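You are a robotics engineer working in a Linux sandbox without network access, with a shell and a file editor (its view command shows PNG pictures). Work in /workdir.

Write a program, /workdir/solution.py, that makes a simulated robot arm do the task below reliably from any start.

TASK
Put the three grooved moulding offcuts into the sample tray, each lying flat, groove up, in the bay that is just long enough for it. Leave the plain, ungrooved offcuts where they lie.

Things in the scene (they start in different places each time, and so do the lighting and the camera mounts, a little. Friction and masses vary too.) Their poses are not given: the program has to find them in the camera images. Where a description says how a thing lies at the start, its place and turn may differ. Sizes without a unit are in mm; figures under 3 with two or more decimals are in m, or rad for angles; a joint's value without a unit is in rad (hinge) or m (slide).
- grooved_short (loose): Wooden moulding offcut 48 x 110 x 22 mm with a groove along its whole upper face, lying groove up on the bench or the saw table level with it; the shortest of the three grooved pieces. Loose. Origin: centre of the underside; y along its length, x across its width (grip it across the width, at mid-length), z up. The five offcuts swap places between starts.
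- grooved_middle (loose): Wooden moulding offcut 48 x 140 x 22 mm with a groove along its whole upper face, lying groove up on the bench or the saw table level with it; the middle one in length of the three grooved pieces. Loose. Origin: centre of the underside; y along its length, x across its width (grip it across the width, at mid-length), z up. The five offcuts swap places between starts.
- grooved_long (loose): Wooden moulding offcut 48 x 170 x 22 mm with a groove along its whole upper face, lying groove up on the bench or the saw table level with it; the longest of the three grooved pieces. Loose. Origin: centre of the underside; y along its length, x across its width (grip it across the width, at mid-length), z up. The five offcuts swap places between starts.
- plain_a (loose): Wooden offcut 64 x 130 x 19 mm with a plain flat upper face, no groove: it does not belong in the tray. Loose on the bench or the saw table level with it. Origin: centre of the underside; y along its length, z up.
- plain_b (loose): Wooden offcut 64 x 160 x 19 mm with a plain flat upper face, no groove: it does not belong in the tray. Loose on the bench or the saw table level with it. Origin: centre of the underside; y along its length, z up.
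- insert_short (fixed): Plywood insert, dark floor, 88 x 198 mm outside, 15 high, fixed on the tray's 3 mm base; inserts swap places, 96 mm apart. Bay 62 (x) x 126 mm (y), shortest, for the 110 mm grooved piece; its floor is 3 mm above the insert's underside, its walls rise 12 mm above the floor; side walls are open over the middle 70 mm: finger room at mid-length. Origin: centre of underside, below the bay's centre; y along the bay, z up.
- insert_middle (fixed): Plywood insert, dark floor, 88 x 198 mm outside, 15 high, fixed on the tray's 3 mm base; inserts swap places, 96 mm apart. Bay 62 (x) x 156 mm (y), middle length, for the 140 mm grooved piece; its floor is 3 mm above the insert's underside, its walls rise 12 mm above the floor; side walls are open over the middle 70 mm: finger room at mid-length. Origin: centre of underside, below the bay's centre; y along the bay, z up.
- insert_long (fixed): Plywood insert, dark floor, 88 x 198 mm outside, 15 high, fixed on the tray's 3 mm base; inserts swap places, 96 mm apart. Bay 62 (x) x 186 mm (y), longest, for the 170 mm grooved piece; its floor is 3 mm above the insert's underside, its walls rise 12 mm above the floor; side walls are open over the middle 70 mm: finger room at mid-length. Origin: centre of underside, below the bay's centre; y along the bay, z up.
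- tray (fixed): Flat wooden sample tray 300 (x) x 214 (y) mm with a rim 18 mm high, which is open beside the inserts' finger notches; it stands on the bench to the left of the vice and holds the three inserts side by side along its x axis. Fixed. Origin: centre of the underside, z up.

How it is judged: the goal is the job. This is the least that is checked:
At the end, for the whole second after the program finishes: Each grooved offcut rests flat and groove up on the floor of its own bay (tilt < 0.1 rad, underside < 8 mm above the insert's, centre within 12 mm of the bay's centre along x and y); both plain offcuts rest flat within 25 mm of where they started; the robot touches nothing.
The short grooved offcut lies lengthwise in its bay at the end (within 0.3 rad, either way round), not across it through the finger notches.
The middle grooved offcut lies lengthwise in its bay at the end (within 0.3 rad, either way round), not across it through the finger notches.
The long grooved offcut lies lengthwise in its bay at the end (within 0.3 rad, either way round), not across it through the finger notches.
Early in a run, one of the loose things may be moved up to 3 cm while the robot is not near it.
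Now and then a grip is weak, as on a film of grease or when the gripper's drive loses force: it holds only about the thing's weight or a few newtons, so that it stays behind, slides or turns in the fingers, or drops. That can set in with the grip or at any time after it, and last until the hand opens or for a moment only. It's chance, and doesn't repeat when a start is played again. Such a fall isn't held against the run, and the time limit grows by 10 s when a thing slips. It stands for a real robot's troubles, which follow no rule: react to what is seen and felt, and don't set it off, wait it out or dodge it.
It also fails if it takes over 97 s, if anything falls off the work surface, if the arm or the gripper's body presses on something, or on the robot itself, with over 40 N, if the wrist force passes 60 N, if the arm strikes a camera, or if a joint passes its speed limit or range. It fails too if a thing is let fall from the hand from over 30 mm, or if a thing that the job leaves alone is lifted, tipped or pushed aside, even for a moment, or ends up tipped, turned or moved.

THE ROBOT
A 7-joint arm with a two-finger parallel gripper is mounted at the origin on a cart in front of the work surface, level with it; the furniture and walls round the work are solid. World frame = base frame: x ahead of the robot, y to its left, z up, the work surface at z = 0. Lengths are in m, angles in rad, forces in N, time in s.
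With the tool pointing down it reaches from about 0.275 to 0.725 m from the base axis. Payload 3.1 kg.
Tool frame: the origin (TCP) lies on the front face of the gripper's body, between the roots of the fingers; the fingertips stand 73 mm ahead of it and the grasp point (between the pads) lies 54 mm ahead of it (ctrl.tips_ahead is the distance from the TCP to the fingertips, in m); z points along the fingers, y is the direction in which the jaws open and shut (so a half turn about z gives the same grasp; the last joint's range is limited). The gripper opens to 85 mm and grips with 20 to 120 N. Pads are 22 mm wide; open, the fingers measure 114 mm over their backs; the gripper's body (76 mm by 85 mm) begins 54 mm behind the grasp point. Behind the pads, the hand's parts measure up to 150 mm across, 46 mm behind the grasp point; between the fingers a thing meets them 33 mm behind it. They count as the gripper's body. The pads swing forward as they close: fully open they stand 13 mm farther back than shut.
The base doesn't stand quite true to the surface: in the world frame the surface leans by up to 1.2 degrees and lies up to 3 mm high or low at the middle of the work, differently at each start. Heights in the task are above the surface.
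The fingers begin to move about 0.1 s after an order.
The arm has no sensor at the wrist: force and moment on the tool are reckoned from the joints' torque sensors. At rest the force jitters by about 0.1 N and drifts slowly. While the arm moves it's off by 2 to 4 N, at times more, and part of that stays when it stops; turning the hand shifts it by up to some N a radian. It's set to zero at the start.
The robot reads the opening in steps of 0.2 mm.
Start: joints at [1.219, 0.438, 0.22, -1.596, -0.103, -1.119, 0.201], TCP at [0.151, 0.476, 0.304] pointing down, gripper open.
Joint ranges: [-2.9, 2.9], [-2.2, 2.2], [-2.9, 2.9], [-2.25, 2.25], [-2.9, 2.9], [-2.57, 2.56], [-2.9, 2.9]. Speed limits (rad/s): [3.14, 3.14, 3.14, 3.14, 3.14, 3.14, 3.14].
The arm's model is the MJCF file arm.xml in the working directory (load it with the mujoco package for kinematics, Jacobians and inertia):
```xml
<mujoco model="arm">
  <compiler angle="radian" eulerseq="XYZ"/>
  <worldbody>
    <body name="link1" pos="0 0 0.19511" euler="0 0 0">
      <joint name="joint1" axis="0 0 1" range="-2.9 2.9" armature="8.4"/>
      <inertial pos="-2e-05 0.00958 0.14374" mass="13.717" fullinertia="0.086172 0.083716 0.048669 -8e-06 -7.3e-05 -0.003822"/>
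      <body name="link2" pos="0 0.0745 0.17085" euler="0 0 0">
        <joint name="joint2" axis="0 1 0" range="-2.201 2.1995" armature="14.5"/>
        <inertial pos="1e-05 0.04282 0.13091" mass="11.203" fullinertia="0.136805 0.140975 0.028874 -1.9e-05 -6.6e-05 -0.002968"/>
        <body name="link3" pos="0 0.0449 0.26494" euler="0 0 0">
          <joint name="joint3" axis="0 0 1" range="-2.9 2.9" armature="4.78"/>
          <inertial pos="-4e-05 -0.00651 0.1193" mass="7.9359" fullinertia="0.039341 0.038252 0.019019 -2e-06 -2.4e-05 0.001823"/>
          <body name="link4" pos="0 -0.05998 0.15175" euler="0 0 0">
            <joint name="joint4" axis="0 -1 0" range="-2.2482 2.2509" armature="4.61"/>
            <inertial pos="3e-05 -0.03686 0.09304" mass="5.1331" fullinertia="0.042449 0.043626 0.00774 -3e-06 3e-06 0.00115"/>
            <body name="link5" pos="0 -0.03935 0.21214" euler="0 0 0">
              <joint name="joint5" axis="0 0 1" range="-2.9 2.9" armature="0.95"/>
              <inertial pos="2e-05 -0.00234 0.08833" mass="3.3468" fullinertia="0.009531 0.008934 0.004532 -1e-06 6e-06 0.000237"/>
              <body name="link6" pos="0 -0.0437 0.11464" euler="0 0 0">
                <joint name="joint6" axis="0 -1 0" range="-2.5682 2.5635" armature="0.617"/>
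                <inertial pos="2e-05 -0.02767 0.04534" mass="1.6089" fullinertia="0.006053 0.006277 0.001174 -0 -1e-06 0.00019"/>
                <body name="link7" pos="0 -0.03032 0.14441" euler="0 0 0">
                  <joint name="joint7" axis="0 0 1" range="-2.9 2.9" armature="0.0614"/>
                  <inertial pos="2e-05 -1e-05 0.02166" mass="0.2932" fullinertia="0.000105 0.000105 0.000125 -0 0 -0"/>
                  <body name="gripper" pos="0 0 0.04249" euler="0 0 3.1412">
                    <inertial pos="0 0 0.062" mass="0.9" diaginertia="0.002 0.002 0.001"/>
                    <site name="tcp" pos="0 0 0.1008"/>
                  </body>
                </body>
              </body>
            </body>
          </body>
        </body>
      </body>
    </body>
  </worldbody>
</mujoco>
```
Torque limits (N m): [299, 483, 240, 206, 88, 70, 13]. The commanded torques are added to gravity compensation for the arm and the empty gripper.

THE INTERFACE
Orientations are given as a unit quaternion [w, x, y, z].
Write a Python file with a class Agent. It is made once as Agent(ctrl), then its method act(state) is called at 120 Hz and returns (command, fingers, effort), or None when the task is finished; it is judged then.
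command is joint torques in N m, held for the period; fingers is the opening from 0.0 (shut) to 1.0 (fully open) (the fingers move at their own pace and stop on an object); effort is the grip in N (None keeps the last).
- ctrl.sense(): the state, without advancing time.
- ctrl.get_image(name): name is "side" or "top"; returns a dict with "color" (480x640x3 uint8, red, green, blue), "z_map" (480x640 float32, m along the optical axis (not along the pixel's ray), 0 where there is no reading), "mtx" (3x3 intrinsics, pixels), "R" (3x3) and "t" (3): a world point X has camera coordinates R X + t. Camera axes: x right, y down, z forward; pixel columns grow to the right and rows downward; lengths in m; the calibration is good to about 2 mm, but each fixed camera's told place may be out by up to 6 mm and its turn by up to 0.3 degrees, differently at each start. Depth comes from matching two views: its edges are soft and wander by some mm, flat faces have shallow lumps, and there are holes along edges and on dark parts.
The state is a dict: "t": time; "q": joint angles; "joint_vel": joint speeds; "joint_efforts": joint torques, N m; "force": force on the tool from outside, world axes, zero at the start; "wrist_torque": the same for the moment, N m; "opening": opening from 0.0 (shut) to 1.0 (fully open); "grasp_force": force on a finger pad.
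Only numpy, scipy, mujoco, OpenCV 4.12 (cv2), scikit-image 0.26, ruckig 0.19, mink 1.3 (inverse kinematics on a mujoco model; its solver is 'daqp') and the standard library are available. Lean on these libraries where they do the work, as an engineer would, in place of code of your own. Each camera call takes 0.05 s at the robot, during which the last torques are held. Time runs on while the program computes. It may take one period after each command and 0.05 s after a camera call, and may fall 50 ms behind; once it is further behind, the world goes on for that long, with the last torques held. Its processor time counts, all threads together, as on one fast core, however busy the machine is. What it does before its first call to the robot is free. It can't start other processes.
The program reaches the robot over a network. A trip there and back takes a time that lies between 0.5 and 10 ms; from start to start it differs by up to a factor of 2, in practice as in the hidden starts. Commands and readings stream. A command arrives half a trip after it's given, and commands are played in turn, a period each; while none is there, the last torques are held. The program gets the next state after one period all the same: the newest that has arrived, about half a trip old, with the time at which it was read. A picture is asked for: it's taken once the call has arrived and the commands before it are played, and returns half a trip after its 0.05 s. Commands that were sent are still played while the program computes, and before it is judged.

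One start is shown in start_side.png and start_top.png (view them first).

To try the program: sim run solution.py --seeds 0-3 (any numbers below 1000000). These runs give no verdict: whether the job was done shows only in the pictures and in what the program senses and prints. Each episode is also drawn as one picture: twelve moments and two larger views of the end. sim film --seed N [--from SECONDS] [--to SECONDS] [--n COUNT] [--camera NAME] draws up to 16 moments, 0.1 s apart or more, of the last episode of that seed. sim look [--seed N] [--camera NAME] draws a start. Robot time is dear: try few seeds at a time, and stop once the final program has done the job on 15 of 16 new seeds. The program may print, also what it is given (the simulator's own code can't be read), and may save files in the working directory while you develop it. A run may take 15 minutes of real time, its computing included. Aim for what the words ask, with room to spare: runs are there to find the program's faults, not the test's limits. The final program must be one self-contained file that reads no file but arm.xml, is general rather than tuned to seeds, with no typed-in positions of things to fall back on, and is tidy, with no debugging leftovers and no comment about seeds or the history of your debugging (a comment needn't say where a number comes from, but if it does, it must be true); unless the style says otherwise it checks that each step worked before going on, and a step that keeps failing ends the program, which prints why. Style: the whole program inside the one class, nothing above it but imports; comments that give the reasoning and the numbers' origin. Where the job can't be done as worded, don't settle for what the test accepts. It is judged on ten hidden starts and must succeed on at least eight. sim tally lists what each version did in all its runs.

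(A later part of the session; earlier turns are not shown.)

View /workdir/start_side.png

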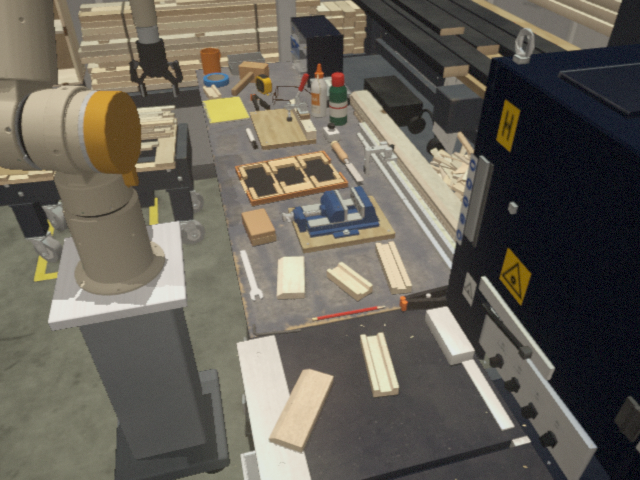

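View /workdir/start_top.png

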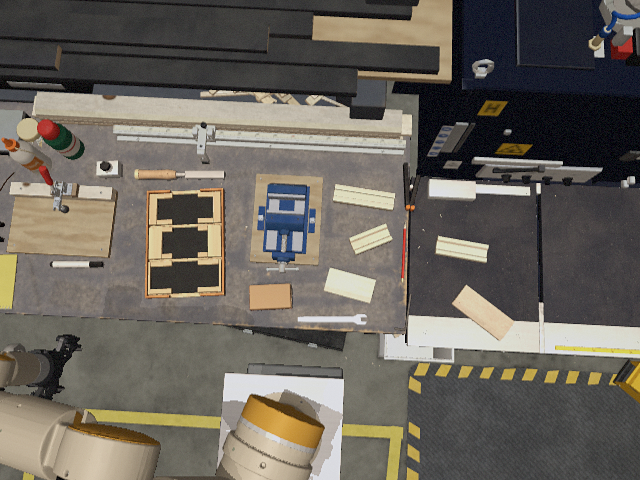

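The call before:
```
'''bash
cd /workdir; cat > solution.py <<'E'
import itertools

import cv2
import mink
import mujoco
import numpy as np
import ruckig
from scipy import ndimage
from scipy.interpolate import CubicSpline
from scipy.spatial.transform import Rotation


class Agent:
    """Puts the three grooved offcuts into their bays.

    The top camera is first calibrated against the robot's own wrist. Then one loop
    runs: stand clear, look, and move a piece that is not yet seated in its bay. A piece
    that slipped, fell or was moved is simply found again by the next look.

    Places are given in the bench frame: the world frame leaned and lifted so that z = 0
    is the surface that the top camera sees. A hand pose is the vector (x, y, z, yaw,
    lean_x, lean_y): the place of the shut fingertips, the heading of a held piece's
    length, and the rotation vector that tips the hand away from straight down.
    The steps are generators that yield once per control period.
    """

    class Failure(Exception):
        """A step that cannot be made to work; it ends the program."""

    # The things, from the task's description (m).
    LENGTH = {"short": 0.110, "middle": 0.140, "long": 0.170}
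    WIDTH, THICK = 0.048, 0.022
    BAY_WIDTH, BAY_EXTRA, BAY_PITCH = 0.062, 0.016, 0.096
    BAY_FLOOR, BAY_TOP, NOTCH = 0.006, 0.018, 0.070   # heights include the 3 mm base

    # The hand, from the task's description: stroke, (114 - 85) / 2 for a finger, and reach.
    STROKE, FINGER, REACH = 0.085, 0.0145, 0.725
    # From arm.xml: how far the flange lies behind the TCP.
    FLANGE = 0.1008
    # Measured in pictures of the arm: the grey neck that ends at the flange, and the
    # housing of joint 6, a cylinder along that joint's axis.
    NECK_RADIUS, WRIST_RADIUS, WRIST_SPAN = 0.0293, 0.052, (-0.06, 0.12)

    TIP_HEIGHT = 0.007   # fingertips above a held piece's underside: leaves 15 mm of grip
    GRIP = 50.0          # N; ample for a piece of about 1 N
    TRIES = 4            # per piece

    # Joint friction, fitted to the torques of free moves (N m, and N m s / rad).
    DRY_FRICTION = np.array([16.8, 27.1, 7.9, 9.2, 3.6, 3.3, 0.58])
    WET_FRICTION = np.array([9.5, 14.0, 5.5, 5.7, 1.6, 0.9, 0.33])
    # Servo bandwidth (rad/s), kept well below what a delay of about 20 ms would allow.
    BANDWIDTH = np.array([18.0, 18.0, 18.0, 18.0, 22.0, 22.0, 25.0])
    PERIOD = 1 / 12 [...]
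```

```text
dev/cap0.pkl
  rects 0.49s [(0.78, 'middle', 0.57, 0.28), (0.76, 'short', 0.47, 0.29), (0.73, 'long', 0.36, -0.78), (0.65, 'long', 0.38, 0.3), (0.6, 'long', 0.36, -0.58), (0.57, 'short', 0.36, 0.28), (0.54, 'short', 0.78, -0.78), (0.53, 'long', 0.27, -0.06), (0.53, 'short', 0.36, -0.75), (0.52, 'short', 0.65, 0.02), (0.52, 'short', 0.36, -0.61), (0.51, 'short', 0.7, -0.64), (0.51, 'long', 0.42, 0.3), (0.5, 'long', 0.52, 0.28), (0.5, 'middle', 0.52, 0.24), (0.5, 'short', 0.55, -0.52), (0.5, 'long', 0.58, -0.51), (0.5, 'short', 0.7, -0.58), (0.49, 'short', 0.53, 0.03), (0.49, 'short', 0.77, 0.67), (0.48, 'middle', 0.52, 0.32), (0.48, 'middle', 0.41, -0.65), (0.48, 'short', 0.66, -0.67), (0.47, 'short', 0.4, -0.51), (0.47, 'short', 0.8, 0.71), (0.47, 'middle', 0.74, 0.7), (0.47, 'short', 0.7, -0.69), (0.47, 'short', 0.33, 0.25), (0.47, 'short', 0.26, -0.09), (0.46, 'short', 0.43, -0.51), (0.46, 'short', 0.31, -0.02), (0.46, 'middle', 0.58, 0.02), (0.46, 'middle', 0.41, -0.35), (0.45, 'middle', 0.58, -0.4), (0.45, 'long', 0.53, -0.47), (0.45, 'middle', 0.2, 0.07)]
  rects 0.38s [(0.95, 'short', 0.37, -0.44), (0.94, 'middle', 0.53, -0.47), (0.89, 'long', 0.66, -0.18), (0.79, 'middle', 0.68, -0.43), (0.71, 'middle', 0.41, -0.18), (0.71, 'short', 0.35, 0.05), (0.7, 'short', 0.37, 0.06), (0.62, 'short', 0.46, 0.37), (0.61, 'short', 0.44, 0.21), (0.57, 'long', 0.58, -0.24), (0.57, 'long', 0.53, -0.18), (0.56, 'long', 0.47, -0.23), (0.55, 'long', 0.69, 0.78), (0.53, 'long', 0.65, -0.25), (0.53, 'short', 0.7, 0.55), (0.53, 'short', 0.47, 0.21), (0.5, 'middle', 0.7, 0.5), (0.5, 'middle', 0.46, -0.0), (0.5, 'short', 0.51, 0.09), (0.5, 'middle', 0.8, 0.64), (0.49, 'short', 0.68, 0.4), (0.49, 'short', 0.65, 0.09), (0.49, 'short', 0.51, -0.05), (0.49, 'long', 0.52, 0.2), (0.49, 'short', 0.68, -0.02), (0.49, 'long', 0.68, 0.03), (0.49, 'short', 0.22, 0.58), (0.49, 'long', 0.44, -0.45), (0.49, 'long', 0.54, 0.36), (0.48, 'short', 0.68, 0.06), (0.48, 'long', 0.62, 0.36), (0.48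, 'short', 0.68, -0.32), (0.47, 'short', 0.65, -0.05), (0.47, 'long', 0.62, -0.05), (0.47, 'short', 0.59, 0.52), (0.47, 'short', 0.47, 0.56), (0.46, 'middle', 0.62, 0.57), (0.46, 'short', 0.78, -0.37), (0.46, 'long', 0.68, -0.38), (0.46, 'short', 0.5, 0.52), (0.46, 'long', 0.81, -0.37), (0.46, 'short', 0.76, 0.67), (0.46, 'long', 0.53, 0.52), (0.45, 'long', 0.47, -0.13), (0.45, 'short', 0.85, 0.51), (0.45, 'long', 0.42, 0.38)]
    fit [ 0.11   0.372 -0.436  0.942] [-3.05  27.486 -4.449  4.656] True
    fit [ 0.14   0.528 -0.468  0.419] [ -2.503  13.148 -16.691   5.312] True
    fit [ 0.17   0.656 -0.18   1.361] [ -1.635  30.937 -14.974   4.268] True
 survey 1.2380974292755127 0.13663581458727253 [0.151 0.477 0.22  1.264 0.    0.   ]
  rects 0.40s [(0.95, 'short', 0.37, -0.44), (0.94, 'middle', 0.53, -0.47), (0.89, 'long', 0.66, -0.18), (0.49, 'long', 0.44, -0.45)]
    fit [ 0.11   0.372 -0.436  0.942] [-3.05  27.486 -4.449  4.656] True
    fit [ 0.14   0.528 -0.468  0.419] [ -2.503  13.148 -16.691   5.312] True
    fit [ 0.17   0.656 -0.18   1.361] [ -1.635  30.937 -14.974   4.268] True
0.5131120681762695
  short [ 0.37  -0.438  0.007  0.912  0.     0.   ] [0.47  0.291 0.013 1.446 0.    0.   ] 0.066 0.032 z 0.068  t 0.01 0.04
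  middle [ 0.529 -0.47   0.007  0.422  0.     0.   ] [0.565 0.279 0.013 1.446 0.    0.   ] 0.066 0.032 z 0.068  t 0.01 0.03
  long [ 0.655 -0.184  0.007  1.413 -0.005 -0.019] [ 0.375  0.303  0.013  1.446 -0.002  0.   ] 0.066 0.032 z 0.068  t 0.01 0.04
dev/cap1.pkl
  rects 0.61s [(0.76, 'middle', 0.44, 0.35), (0.74, 'short', 0.54, 0.35), (0.65, 'long', 0.34, 0.35), (0.61, 'long', 0.36, -0.78), (0.58, 'middle', 0.39, 0.3), (0.58, 'long', 0.43, -0.42), (0.57, 'short', 0.46, -0.49), (0.56, 'short', 0.64, 0.02), (0.54, 'short', 0.34, 0.32), (0.54, 'long', 0.35, -0.58), (0.53, 'short', 0.7, -0.69), (0.53, 'short', 0.42, -0.46), (0.52, 'long', 0.2, -0.12), (0.52, 'short', 0.34, 0.38), (0.52, 'short', 0.69, -0.64), (0.51, 'middle', 0.39, 0.4), (0.51, 'short', 0.43, -0.38), (0.49, 'short', 0.79, 0.7), (0.49, 'long', 0.49, 0.35), (0.49, 'long', 0.61, -0.47), (0.49, 'short', 0.35, -0.76), (0.49, 'long', 0.26, -0.07), (0.49, 'long', 0.58, -0.54), (0.49, 'short', 0.39, -0.41), (0.48, 'middle', 0.77, 0.67), (0.47, 'short', 0.52, 0.02), (0.47, 'short', 0.77, -0.78), (0.47, 'short', 0.69, -0.6), (0.47, 'long', 0.42, -0.66), (0.46, 'middle', 0.57, 0.02), (0.46, 'short', 0.39, -0.65), (0.46, 'middle', 0.49, 0.31), (0.46, 'long', 0.39, 0.35), (0.45, 'middle', 0.58, -0.44)]
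  rects 0.56s [(0.94, 'middle', 0.42, -0.16), (0.91, 'short', 0.48, -0.42), (0.89, 'long', 0.56, -0.43), (0.72, 'middle', 0.68, -0.44), (0.66, 'short', 0.34, 0.04), (0.64, 'short', 0.37, 0.05), (0.6, 'long', 0.53, -0.2), (0.58, 'middle', 0.51, -0.46), (0.57, 'short', 0.53, 0.43), (0.55, 'middle', 0.67, -0.19), (0.54, 'middle', 0.85, -0.28), (0.54, 'short', 0.69, 0.54), (0.53, 'middle', 0.69, 0.49), (0.52, 'middle', 0.52, 0.27), (0.51, 'short', 0.53, -0.17), (0.51, 'long', 0.8, 0.62), (0.51, 'short', 0.64, -0.06), (0.51, 'short', 0.67, -0.33), (0.51, 'short', 0.43, 0.27), (0.49, 'short', 0.67, -0.02), (0.49, 'short', 0.49, 0.51), (0.49, 'short', 0.64, 0.08), (0.49, 'long', 0.67, 0.02), (0.49, 'long', 0.61, -0.06), (0.49, 'short', 0.38, 0.02), (0.49, 'short', 0.5, -0.06), (0.49, 'long', 0.61, 0.08), (0.49, 'short', 0.67, 0.05), (0.48, 'short', 0.22, 0.58), (0.48, 'short', 0.5, 0.08), (0.48, 'long', 0.53, -0.06), (0.48, 'short', 0.46, 0.54), (0.48, 'short', 0.46, -0.02), (0.47, 'short', 0.46, 0.71), (0.47, 'long', 0.52, 0.51), (0.47, 'middle', 0.53, -0.38), (0.47, 'middle', 0.62, 0.56), (0.47, 'short', 0.42, 0.43), (0.46, 'long', 0.46, 0.68), (0.46, 'long', 0.48, -0.15), (0.46, 'short', 0.36, 0.27), (0.46, 'long', 0.54, 0.08), (0.46, 'middle', 0.85, -0.12), (0.45, 'middle', 0.84, 0.49), (0.45, 'middle', 0.85, 0.15), (0.45, 'short', 0.58, 0.52)]
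    fit [ 0.14   0.416 -0.16   1.885] [-0.099  2.937  5.758  4.393] True
    fit [ 0.11   0.48  -0.416  1.257] [ -0.953 -33.832  38.797   5.2  ] True
    fit [ 0.17   0.56  -0.432  1.361] [ -1.277 -11.4    28.688   4.853] True
 survey 1.553957223892212 0.13628742046440462 [0.154 0.474 0.228 1.263 0.    0.   ]
  rects 0.41s [(0.94, 'middle', 0.42, -0.16), (0.91, 'short', 0.48, -0.42), (0.9, 'long', 0.56, -0.43), (0.58, 'middle', 0.51, -0.46), (0.47, 'middle', 0.53, -0.38)]
    fit [ 0.14   0.416 -0.16   1.885] [-0.099  2.937  5.758  4.393] True
    fit [ 0.11   0.48  -0.416  1.257] [ -0.953 -33.832  38.797   5.2  ] True
    fit [ 0.17   0.56  -0.432  1.361] [ -1.277 -11.4    28.688   4.853] True
0.5281898975372314
  middle [ 0.414 -0.161  0.007  1.917  0.     0.   ] [0.44  0.351 0.013 1.596 0.    0.   ] 0.066 0.032 z 0.065  t 0.01 0.03
  short [ 0.481 -0.417  0.007  1.242  0.     0.   ] [0.536 0.354 0.013 1.596 0.    0.   ] 0.066 0.032 z 0.066  t 0.01 0.03
  long [ 0.564 -0.43   0.007  1.382  0.     0.   ] [0.344 0.349 0.013 1.596 0.    0.   ] 0.064 0.030 z 0.065  t 0.01 0.03
dev/cap2.pkl
  rects 0.49s [(0.78, 'middle', 0.58, 0.31), (0.75, 'short', 0.4, 0.29), (0.65, 'long', 0.49, 0.3), (0.61, 'long', 0.41, -0.54), (0.59, 'short', 0.48, -0.5), (0.57, 'middle', 0.54, 0.25), (0.55, 'short', 0.49, 0.33), (0.54, 'short', 0.5, 0.27), (0.54, 'middle', 0.53, 0.36), (0.52, 'short', 0.35, -0.74), (0.52, 'long', 0.56, -0.4), (0.52, 'long', 0.35, -0.77), (0.51, 'long', 0.35, -0.57), (0.51, 'short', 0.69, -0.68), (0.51, 'short', 0.61, 0.36), (0.5, 'long', 0.44, 0.29), (0.5, 'short', 0.69, -0.63), (0.49, 'short', 0.64, 0.03), (0.49, 'short', 0.79, 0.72), (0.49, 'short', 0.52, -0.49), (0.48, 'short', 0.61, -0.52), (0.48, 'short', 0.35, -0.6), (0.48, 'short', 0.52, 0.04), (0.48, 'middle', 0.57, 0.03), (0.48, 'long', 0.26, -0.06), (0.46, 'middle', 0.77, 0.69), (0.46, 'long', 0.36, -0.4), (0.46, 'short', 0.68, -0.58), (0.45, 'long', 0.54, 0.31), (0.45, 'long', 0.42, -0.64), (0.45, 'short',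 0.38, -0.64), (0.45, 'short', 0.77, -0.78)]
  rects 0.48s [(0.97, 'short', 0.55, -0.44), (0.93, 'long', 0.52, -0.17), (0.93, 'middle', 0.39, -0.18), (0.74, 'middle', 0.68, -0.43), (0.73, 'short', 0.51, -0.14), (0.7, 'short', 0.52, -0.2), (0.65, 'short', 0.36, 0.06), (0.64, 'long', 0.59, -0.22), (0.64, 'long', 0.43, -0.43), (0.63, 'short', 0.34, 0.06), (0.62, 'middle', 0.64, -0.18), (0.62, 'long', 0.44, -0.12), (0.57, 'middle', 0.85, -0.27), (0.54, 'middle', 0.4, 0.37), (0.54, 'short', 0.68, 0.56), (0.52, 'long', 0.61, 0.23), (0.52, 'short', 0.43, -0.46), (0.52, 'long', 0.43, 0.21), (0.52, 'short', 0.4, 0.2), (0.51, 'long', 0.8, 0.65), (0.51, 'long', 0.58, -0.16), (0.51, 'short', 0.56, 0.39), (0.5, 'short', 0.67, -0.32), (0.5, 'middle', 0.68, 0.5), (0.49, 'short', 0.67, 0.07), (0.49, 'short', 0.46, 0.56), (0.49, 'long', 0.61, 0.1), (0.49, 'short', 0.5, -0.04), (0.49, 'middle', 0.69, 0.78), (0.48, 'short', 0.64, 0.1), (0.48, 'short', 0.49, 0.53), (0.48, 'long', 0.52, 0.53), (0.48, 'short', 0.64, -0.04), (0.48, 'short', 0.67, -0.01), (0.48, 'short', 0.58, 0.53), (0.47, 'long', 0.53, 0.1), (0.47, 'short', 0.5, 0.1), (0.47, 'short', 0.61, 0.56), (0.47, 'long', 0.46, 0.59), (0.47, 'long', 0.67, 0.02), (0.47, 'short', 0.77, -0.36), (0.46, 'long', 0.73, 0.7), (0.46, 'long', 0.53, -0.04), (0.45, 'long', 0.55, 0.53), (0.45, 'short', 0.58, 0.23)]
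    fit [ 0.11   0.552 -0.444  2.513] [ -2.166  -4.012 -11.964   4.73 ] True
    fit [ 0.17   0.516 -0.168  1.78 ] [-1.52  -0.952 42.394  4.949] True
    fit [ 0.14   0.392 -0.184  1.676] [-2.546  3.406 -4.005  5.494] True
 survey 1.372023105621338 0.1362223679831291 [0.146 0.474 0.222 1.264 0.    0.   ]
  rects 0.48s [(0.97, 'short', 0.55, -0.44), (0.93, 'long', 0.52, -0.17), (0.93, 'middle', 0.39, -0.18), (0.73, 'short', 0.51, -0.14), (0.7, 'short', 0.52, -0.2), (0.62, 'long', 0.44, -0.12)]
    fit [ 0.11   0.552 -0.444  2.513] [ -2.166  -4.012 -11.964   4.73 ] True
    fit [ 0.17   0.516 -0.168  1.78 ] [-1.52  -0.952 42.394  4.949] True
    fit [ 0.14   0.392 -0.184  1.676] [-2.546  3.406 -4.005  5.494] True
0.6397318840026855
  short [ 0.554 -0.445  0.007 -0.628  0.     0.   ] [ 0.395  0.287  0.013 -1.436  0.     0.   ] 0.066 0.032 z 0.067  t 0.01 0.05
  long [ 0.517 -0.167  0.007  1.76   0.     0.   ] [0.49  0.3   0.013 1.706 0.    0.   ] 0.066 0.032 z 0.067  t 0.01 0.04
  middle [ 0.392 -0.184  0.007  1.688  0.     0.   ] [0.585 0.313 0.013 1.706 0.    0.   ] 0.066 0.032 z 0.067  t 0.02 0.04
dev/cap3.pkl
  rects 0.41s [(0.75, 'middle', 0.36, 0.37), (0.72, 'short', 0.46, 0.36), (0.71, 'long', 0.35, -0.78), (0.65, 'long', 0.55, 0.34), (0.57, 'short', 0.55, 0.32), (0.56, 'short', 0.56, 0.37), (0.55, 'short', 0.85, -0.69), (0.55, 'short', 0.69, -0.64), (0.53, 'short', 0.7, -0.69), (0.53, 'short', 0.64, 0.02), (0.52, 'short', 0.35, -0.75), (0.52, 'short', 0.69, -0.58), (0.52, 'long', 0.42, -0.55), (0.51, 'long', 0.5, 0.35), (0.51, 'long', 0.41, 0.37), (0.51, 'short', 0.85, -0.61), (0.51, 'short', 0.85, -0.55), (0.51, 'short', 0.8, 0.7), (0.5, 'long', 0.36, -0.58), (0.5, 'long', 0.36, -0.41), (0.5, 'short', 0.85, -0.66), (0.49, 'short', 0.52, 0.03), (0.48, 'short', 0.77, 0.66), (0.48, 'short', 0.77, -0.78), (0.47, 'long', 0.49, -0.48), (0.47, 'middle', 0.41, 0.4), (0.47, 'middle', 0.2, 0.07), (0.47, 'middle', 0.85, -0.78), (0.47, 'middle', 0.4, 0.33), (0.47, 'short',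 0.5, -0.38), (0.46, 'middle', 0.58, 0.02), (0.46, 'short', 0.36, -0.47), (0.46, 'short', 0.36, -0.61), (0.46, 'long', 0.84, 0.68), (0.46, 'short', 0.36, -0.51), (0.46, 'long', 0.42, -0.65), (0.46, 'short', 0.39, -0.35)]
  rects 0.36s [(0.94, 'short', 0.51, -0.21), (0.89, 'long', 0.56, -0.42), (0.86, 'middle', 0.42, -0.18), (0.76, 'middle', 0.68, -0.44), (0.74, 'short', 0.56, -0.39), (0.68, 'short', 0.56, -0.45), (0.67, 'short', 0.32, 0.09), (0.65, 'short', 0.34, 0.09), (0.64, 'long', 0.43, -0.45), (0.6, 'long', 0.7, 0.78), (0.59, 'short', 0.48, 0.44), (0.57, 'middle', 0.67, -0.2), (0.56, 'middle', 0.47, -0.17), (0.54, 'short', 0.7, 0.55), (0.53, 'middle', 0.8, 0.64), (0.52, 'long', 0.61, -0.34), (0.52, 'long', 0.46, -0.23), (0.52, 'short', 0.43, 0.28), (0.52, 'long', 0.62, -0.4), (0.51, 'short', 0.85, -0.29), (0.51, 'short', 0.46, 0.27), (0.51, 'long', 0.7, 0.48), (0.5, 'long', 0.5, 0.27), (0.5, 'short', 0.64, 0.42), (0.49, 'short', 0.59, 0.52), (0.49, 'short', 0.5, 0.52), (0.48, 'middle', 0.69, -0.32), (0.48, 'short', 0.68, 0.06), (0.48, 'short', 0.68, -0.02), (0.48, 'short', 0.65, 0.09), (0.48, 'long', 0.62, 0.09), (0.48, 'long', 0.68, 0.03), (0.48, 'short', 0.62, 0.56), (0.48, 'middle', 0.85, -0.1), (0.48, 'short', 0.64, -0.05), (0.48, 'long', 0.54, -0.05), (0.48, 'short', 0.22, 0.58), (0.47, 'long', 0.62, -0.05), (0.47, 'short', 0.51, -0.05), (0.47, 'short', 0.64, 0.4), (0.47, 'short', 0.51, 0.08), (0.47, 'long', 0.68, -0.39), (0.47, 'long', 0.56, 0.52), (0.47, 'long', 0.41, 0.45), (0.46, 'short', 0.47, 0.55), (0.46, 'long', 0.38, 0.28), (0.46, 'short', 0.76, 0.66), (0.46, 'short', 0.75, -0.39), (0.45, 'short', 0.85, 0.59), (0.45, 'long', 0.81, -0.37)]
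    fit [ 0.11   0.508 -0.212  1.466] [-1.1   41.207 19.354  4.892] True
    fit [ 0.17   0.56  -0.42   1.676] [-2.623 16.516 14.585  4.688] True
    fit [ 0.14   0.416 -0.176  1.152] [ -2.104 -15.952 -75.432   4.619] True
 survey 1.1073260307312012 0.13702171272562297 [0.149 0.476 0.216 1.264 0.    0.   ]
  rects 0.48s [(0.94, 'short', 0.51, -0.21), (0.89, 'long', 0.56, -0.42), (0.86, 'middle', 0.42, -0.18), (0.74, 'short', 0.56, -0.39), (0.68, 'short', 0.56, -0.45), (0.56, 'middle', 0.47, -0.17), (0.52, 'long', 0.46, -0.23)]
    fit [ 0.11   0.508 -0.212  1.466] [-1.1   41.207 19.354  4.892] True
    fit [ 0.17   0.56  -0.42   1.676] [-2.623 16.516 14.585  4.688] True
    fit [ 0.14   0.416 -0.176  1.152] [ -2.104 -15.952 -75.432   4.619] True
0.6286308765411377
  short [ 0.509 -0.215  0.007  1.465  0.     0.   ] [0.457 0.359 0.013 1.423 0.    0.   ] 0.066 0.032 z 0.068  t 0.02 0.05
  long [ 0.562 -0.419  0.007  1.637  0.     0.   ] [0.552 0.345 0.013 1.423 0.    0.   ] 0.066 0.032 z 0.068  t 0.01 0.05
  middle [ 0.414 -0.176  0.007  1.165  0.     0.   ] [0.362 0.373 0.013 1.423 0.    0.   ] 0.066 0.032 z 0.068  t 0.02 0.05
dev/cap4.pkl
  rects 0.51s [(0.75, 'short', 0.45, 0.3), (0.74, 'middle', 0.35, 0.31), (0.72, 'long', 0.35, -0.78), (0.64, 'long', 0.54, 0.3), (0.57, 'middle', 0.78, 0.68), (0.57, 'short', 0.53, -0.5), (0.55, 'short', 0.53, 0.27), (0.54, 'middle', 0.56, -0.45), (0.53, 'short', 0.64, 0.02), (0.52, 'short', 0.35, -0.75), (0.52, 'short', 0.35, -0.61), (0.51, 'long', 0.4, 0.31), (0.51, 'short', 0.77, -0.78), (0.5, 'short', 0.39, -0.42), (0.5, 'long', 0.49, 0.3), (0.5, 'short', 0.69, -0.64), (0.5, 'short', 0.45, -0.51), (0.49, 'middle', 0.51, -0.4), (0.49, 'middle', 0.41, -0.46), (0.49, 'short', 0.69, -0.58), (0.49, 'short', 0.85, -0.54), (0.48, 'long', 0.42, -0.51), (0.48, 'middle', 0.74, 0.7), (0.47, 'short', 0.36, -0.46), (0.47, 'middle', 0.4, 0.35), (0.47, 'long', 0.42, -0.42), (0.47, 'short', 0.52, 0.01), (0.47, 'middle', 0.2, 0.07), (0.47, 'long',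 0.54, 0.02), (0.47, 'middle', 0.57, 0.02), (0.47, 'long', 0.42, -0.65), (0.46, 'short', 0.66, -0.67), (0.46, 'short', 0.7, -0.69), (0.45, 'middle', 0.2, 0.15), (0.45, 'middle', 0.2, 0.12), (0.45, 'short', 0.38, -0.65), (0.45, 'long', 0.36, -0.49)]
  rects 0.51s [(0.92, 'long', 0.35, -0.37), (0.9, 'middle', 0.4, -0.17), (0.89, 'short', 0.48, -0.45), (0.79, 'middle', 0.68, -0.44), (0.67, 'middle', 0.66, -0.19), (0.65, 'short', 0.34, 0.06), (0.63, 'long', 0.7, 0.78), (0.6, 'short', 0.46, 0.38), (0.59, 'middle', 0.44, -0.23), (0.57, 'short', 0.45, 0.22), (0.57, 'middle', 0.85, -0.28), (0.56, 'long', 0.67, 0.02), (0.55, 'short', 0.69, 0.55), (0.54, 'middle', 0.69, 0.5), (0.53, 'middle', 0.46, -0.14), (0.52, 'middle', 0.48, -0.19), (0.51, 'short', 0.38, 0.03), (0.5, 'short', 0.44, 0.38), (0.5, 'long', 0.39, 0.39), (0.5, 'long', 0.51, 0.38), (0.5, 'long', 0.42, -0.41), (0.49, 'short', 0.85, 0.59), (0.49, 'short', 0.43, 0.22), (0.49, 'short', 0.68, 0.05), (0.48, 'short', 0.5, 0.09), (0.48, 'short', 0.5, 0.52), (0.48, 'long', 0.62, 0.08), (0.48, 'long', 0.53, -0.05), (0.48, 'short', 0.77, -0.37), (0.48, 'short', 0.5, -0.05), (0.47, 'short', 0.58, 0.52), (0.47, 'long', 0.68, -0.39), (0.47, 'long', 0.53, 0.52), (0.47, 'short', 0.46, 0.55), (0.47, 'short', 0.62, 0.55), (0.46, 'long', 0.62, 0.58), (0.46, 'middle', 0.85, -0.08), (0.46, 'middle', 0.46, 0.04), (0.46, 'long', 0.46, 0.58), (0.46, 'middle', 0.81, 0.67), (0.46, 'short', 0.8, -0.25), (0.46, 'short', 0.7, 0.4), (0.45, 'short', 0.46, -0.02), (0.45, 'short', 0.2, 0.55), (0.45, 'middle', 0.72, 0.67), (0.45, 'long', 0.8, -0.22)]
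    fit [ 0.17   0.348 -0.368  0.105] [-2.224 -9.609 -1.632  3.625] True
    fit [ 0.14   0.4   -0.172  1.466] [-3.363 26.258 30.01   5.443] True
    fit [ 0.11   0.48  -0.452  0.209] [ -4.011 -17.027 -83.016   3.322] True
 survey 1.4363868236541748 0.13744487647790166 [0.149 0.477 0.221 1.264 0.    0.   ]
  rects 0.50s [(0.92, 'long', 0.35, -0.37), (0.91, 'short', 0.48, -0.45), (0.9, 'middle', 0.4, -0.17), (0.5, 'long', 0.42, -0.41)]
    fit [ 0.17   0.348 -0.368  0.105] [-2.224 -9.609 -1.632  3.625] True
    fit [ 0.11   0.48  -0.452  0.209] [ -4.011 -17.027 -83.016   3.322] True
    fit [ 0.14   0.4   -0.172  1.466] [-3.363 26.258 30.01   5.443] True
0.6607861518859863
  long [ 0.347 -0.371  0.007  0.113  0.     0.   ] [0.541 0.299 0.013 1.504 0.    0.   ] 0.066 0.032 z 0.066  t 0.02 0.05
  short [ 0.481 -0.455  0.007  0.22   0.     0.   ] [0.445 0.305 0.013 1.504 0.    0.   ] 0.066 0.032 z 0.066  t 0.01 0.05
  middle [ 0.4   -0.174  0.007  1.403  0.     0.   ] [0.35  0.312 0.013 1.504 0.    0.   ] 0.066 0.032 z 0.066  t 0.02 0.05
dev/cap5.pkl
  rects 0.51s [(0.77, 'middle', 0.58, 0.28), (0.73, 'short', 0.39, 0.3), (0.64, 'long', 0.48, 0.29), (0.63, 'long', 0.34, -0.78), (0.57, 'short', 0.47, 0.26), (0.55, 'middle', 0.54, 0.34), (0.54, 'long', 0.2, -0.54), (0.54, 'middle', 0.52, 0.23), (0.54, 'middle', 0.85, -0.68), (0.54, 'middle', 0.77, 0.68), (0.54, 'middle', 0.39, -0.53), (0.53, 'long', 0.2, -0.66), (0.53, 'short', 0.2, -0.51), (0.52, 'short', 0.45, -0.5), (0.52, 'short', 0.2, -0.69), (0.51, 'long', 0.85, -0.78), (0.5, 'middle', 0.73, 0.7), (0.5, 'short', 0.34, -0.75), (0.5, 'short', 0.69, -0.69), (0.5, 'middle', 0.35, -0.59), (0.5, 'long', 0.44, 0.3), (0.49, 'short', 0.64, 0.02), (0.49, 'middle', 0.85, -0.64), (0.49, 'middle', 0.85, -0.72), (0.49, 'middle', 0.2, -0.59), (0.48, 'middle', 0.4, -0.35), (0.48, 'middle', 0.35, -0.39), (0.48, 'long', 0.2, -0.78), (0.47, 'short', 0.65, -0.67), (0.47, 'middle', 0.57, 0.02), (0.47, 'short', 0.68, -0.58), (0.47, 'long',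 0.53, 0.29), (0.46, 'short', 0.6, -0.0), (0.46, 'long', 0.41, -0.65), (0.46, 'short', 0.68, -0.64), (0.46, 'middle', 0.85, -0.56), (0.46, 'short', 0.79, 0.7), (0.46, 'short', 0.38, -0.64), (0.46, 'middle', 0.85, -0.6), (0.46, 'short', 0.51, 0.03), (0.45, 'short', 0.76, -0.78), (0.45, 'long', 0.2, -0.48)]
  rects 0.49s [(0.97, 'middle', 0.5, -0.22), (0.97, 'short', 0.4, -0.45), (0.94, 'long', 0.63, -0.18), (0.77, 'middle', 0.67, -0.44), (0.72, 'short', 0.34, 0.08), (0.68, 'long', 0.39, -0.1), (0.67, 'middle', 0.52, -0.41), (0.6, 'long', 0.69, 0.78), (0.59, 'long', 0.46, -0.44), (0.58, 'short', 0.41, 0.38), (0.57, 'short', 0.38, 0.22), (0.57, 'long', 0.61, 0.36), (0.56, 'middle', 0.85, -0.28), (0.54, 'short', 0.69, 0.55), (0.53, 'short', 0.56, 0.2), (0.53, 'middle', 0.69, 0.49), (0.52, 'long', 0.8, 0.64), (0.52, 'long', 0.67, 0.02), (0.51, 'short', 0.39, -0.08), (0.5, 'short', 0.64, 0.09), (0.5, 'long', 0.56, -0.18), (0.49, 'short', 0.58, 0.36), (0.49, 'short', 0.67, 0.06), (0.49, 'long', 0.61, 0.09), (0.49, 'short', 0.67, -0.02), (0.48, 'short', 0.5, 0.09), (0.48, 'short', 0.49, 0.52), (0.48, 'long', 0.53, -0.05), (0.48, 'short', 0.5, -0.05), (0.48, 'short', 0.46, 0.56), (0.48, 'short', 0.61, 0.55), (0.48, 'short', 0.64, -0.05), (0.48, 'long', 0.46, 0.58), (0.48, 'long', 0.53, 0.09), (0.47, 'short', 0.67, -0.32), (0.47, 'middle', 0.66, -0.25), (0.47, 'short', 0.58, 0.52), (0.47, 'long', 0.6, -0.05), (0.46, 'middle', 0.84, 0.5), (0.46, 'short', 0.77, -0.36), (0.45, 'middle', 0.85, 0.06)]
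    fit [ 0.14   0.496 -0.216  0.419] [-1.865 -1.547 -4.223  4.948] True
    fit [ 0.11   0.4   -0.452  1.361] [ -1.692  14.818 -20.634   4.694] True
    fit [ 0.17   0.628 -0.184  2.094] [ -2.23  -25.393 -21.165   4.42 ] True
 survey 1.389780044555664 0.13487672852847038 [0.147 0.472 0.224 1.264 0.    0.   ]
  rects 0.50s [(0.97, 'middle', 0.5, -0.22), (0.97, 'short', 0.4, -0.45), (0.94, 'long', 0.63, -0.18), (0.5, 'long', 0.56, -0.18)]
    fit [ 0.14   0.496 -0.216  0.419] [-1.865 -1.547 -4.223  4.948] True
    fit [ 0.11   0.4   -0.452  1.361] [ -1.692  14.818 -20.634   4.694] True
    fit [ 0.17   0.628 -0.184  2.094] [ -2.23  -25.393 -21.165   4.42 ] True
0.6594705581665039
  middle [ 0.497 -0.218  0.007  0.419  0.     0.   ] [0.579 0.279 0.013 1.441 0.    0.   ] 0.066 0.032 z 0.065  t 0.02 0.05
  short [ 0.401 -0.454  0.007  1.398  0.     0.   ] [0.389 0.304 0.013 1.441 0.    0.   ] 0.066 0.032 z 0.065  t 0.01 0.05
  long [ 0.63  -0.184  0.007  2.125  0.     0.   ] [0.484 0.291 0.013 1.441 0.    0.   ] 0.066 0.032 z 0.065  t 0.01 0.05
```

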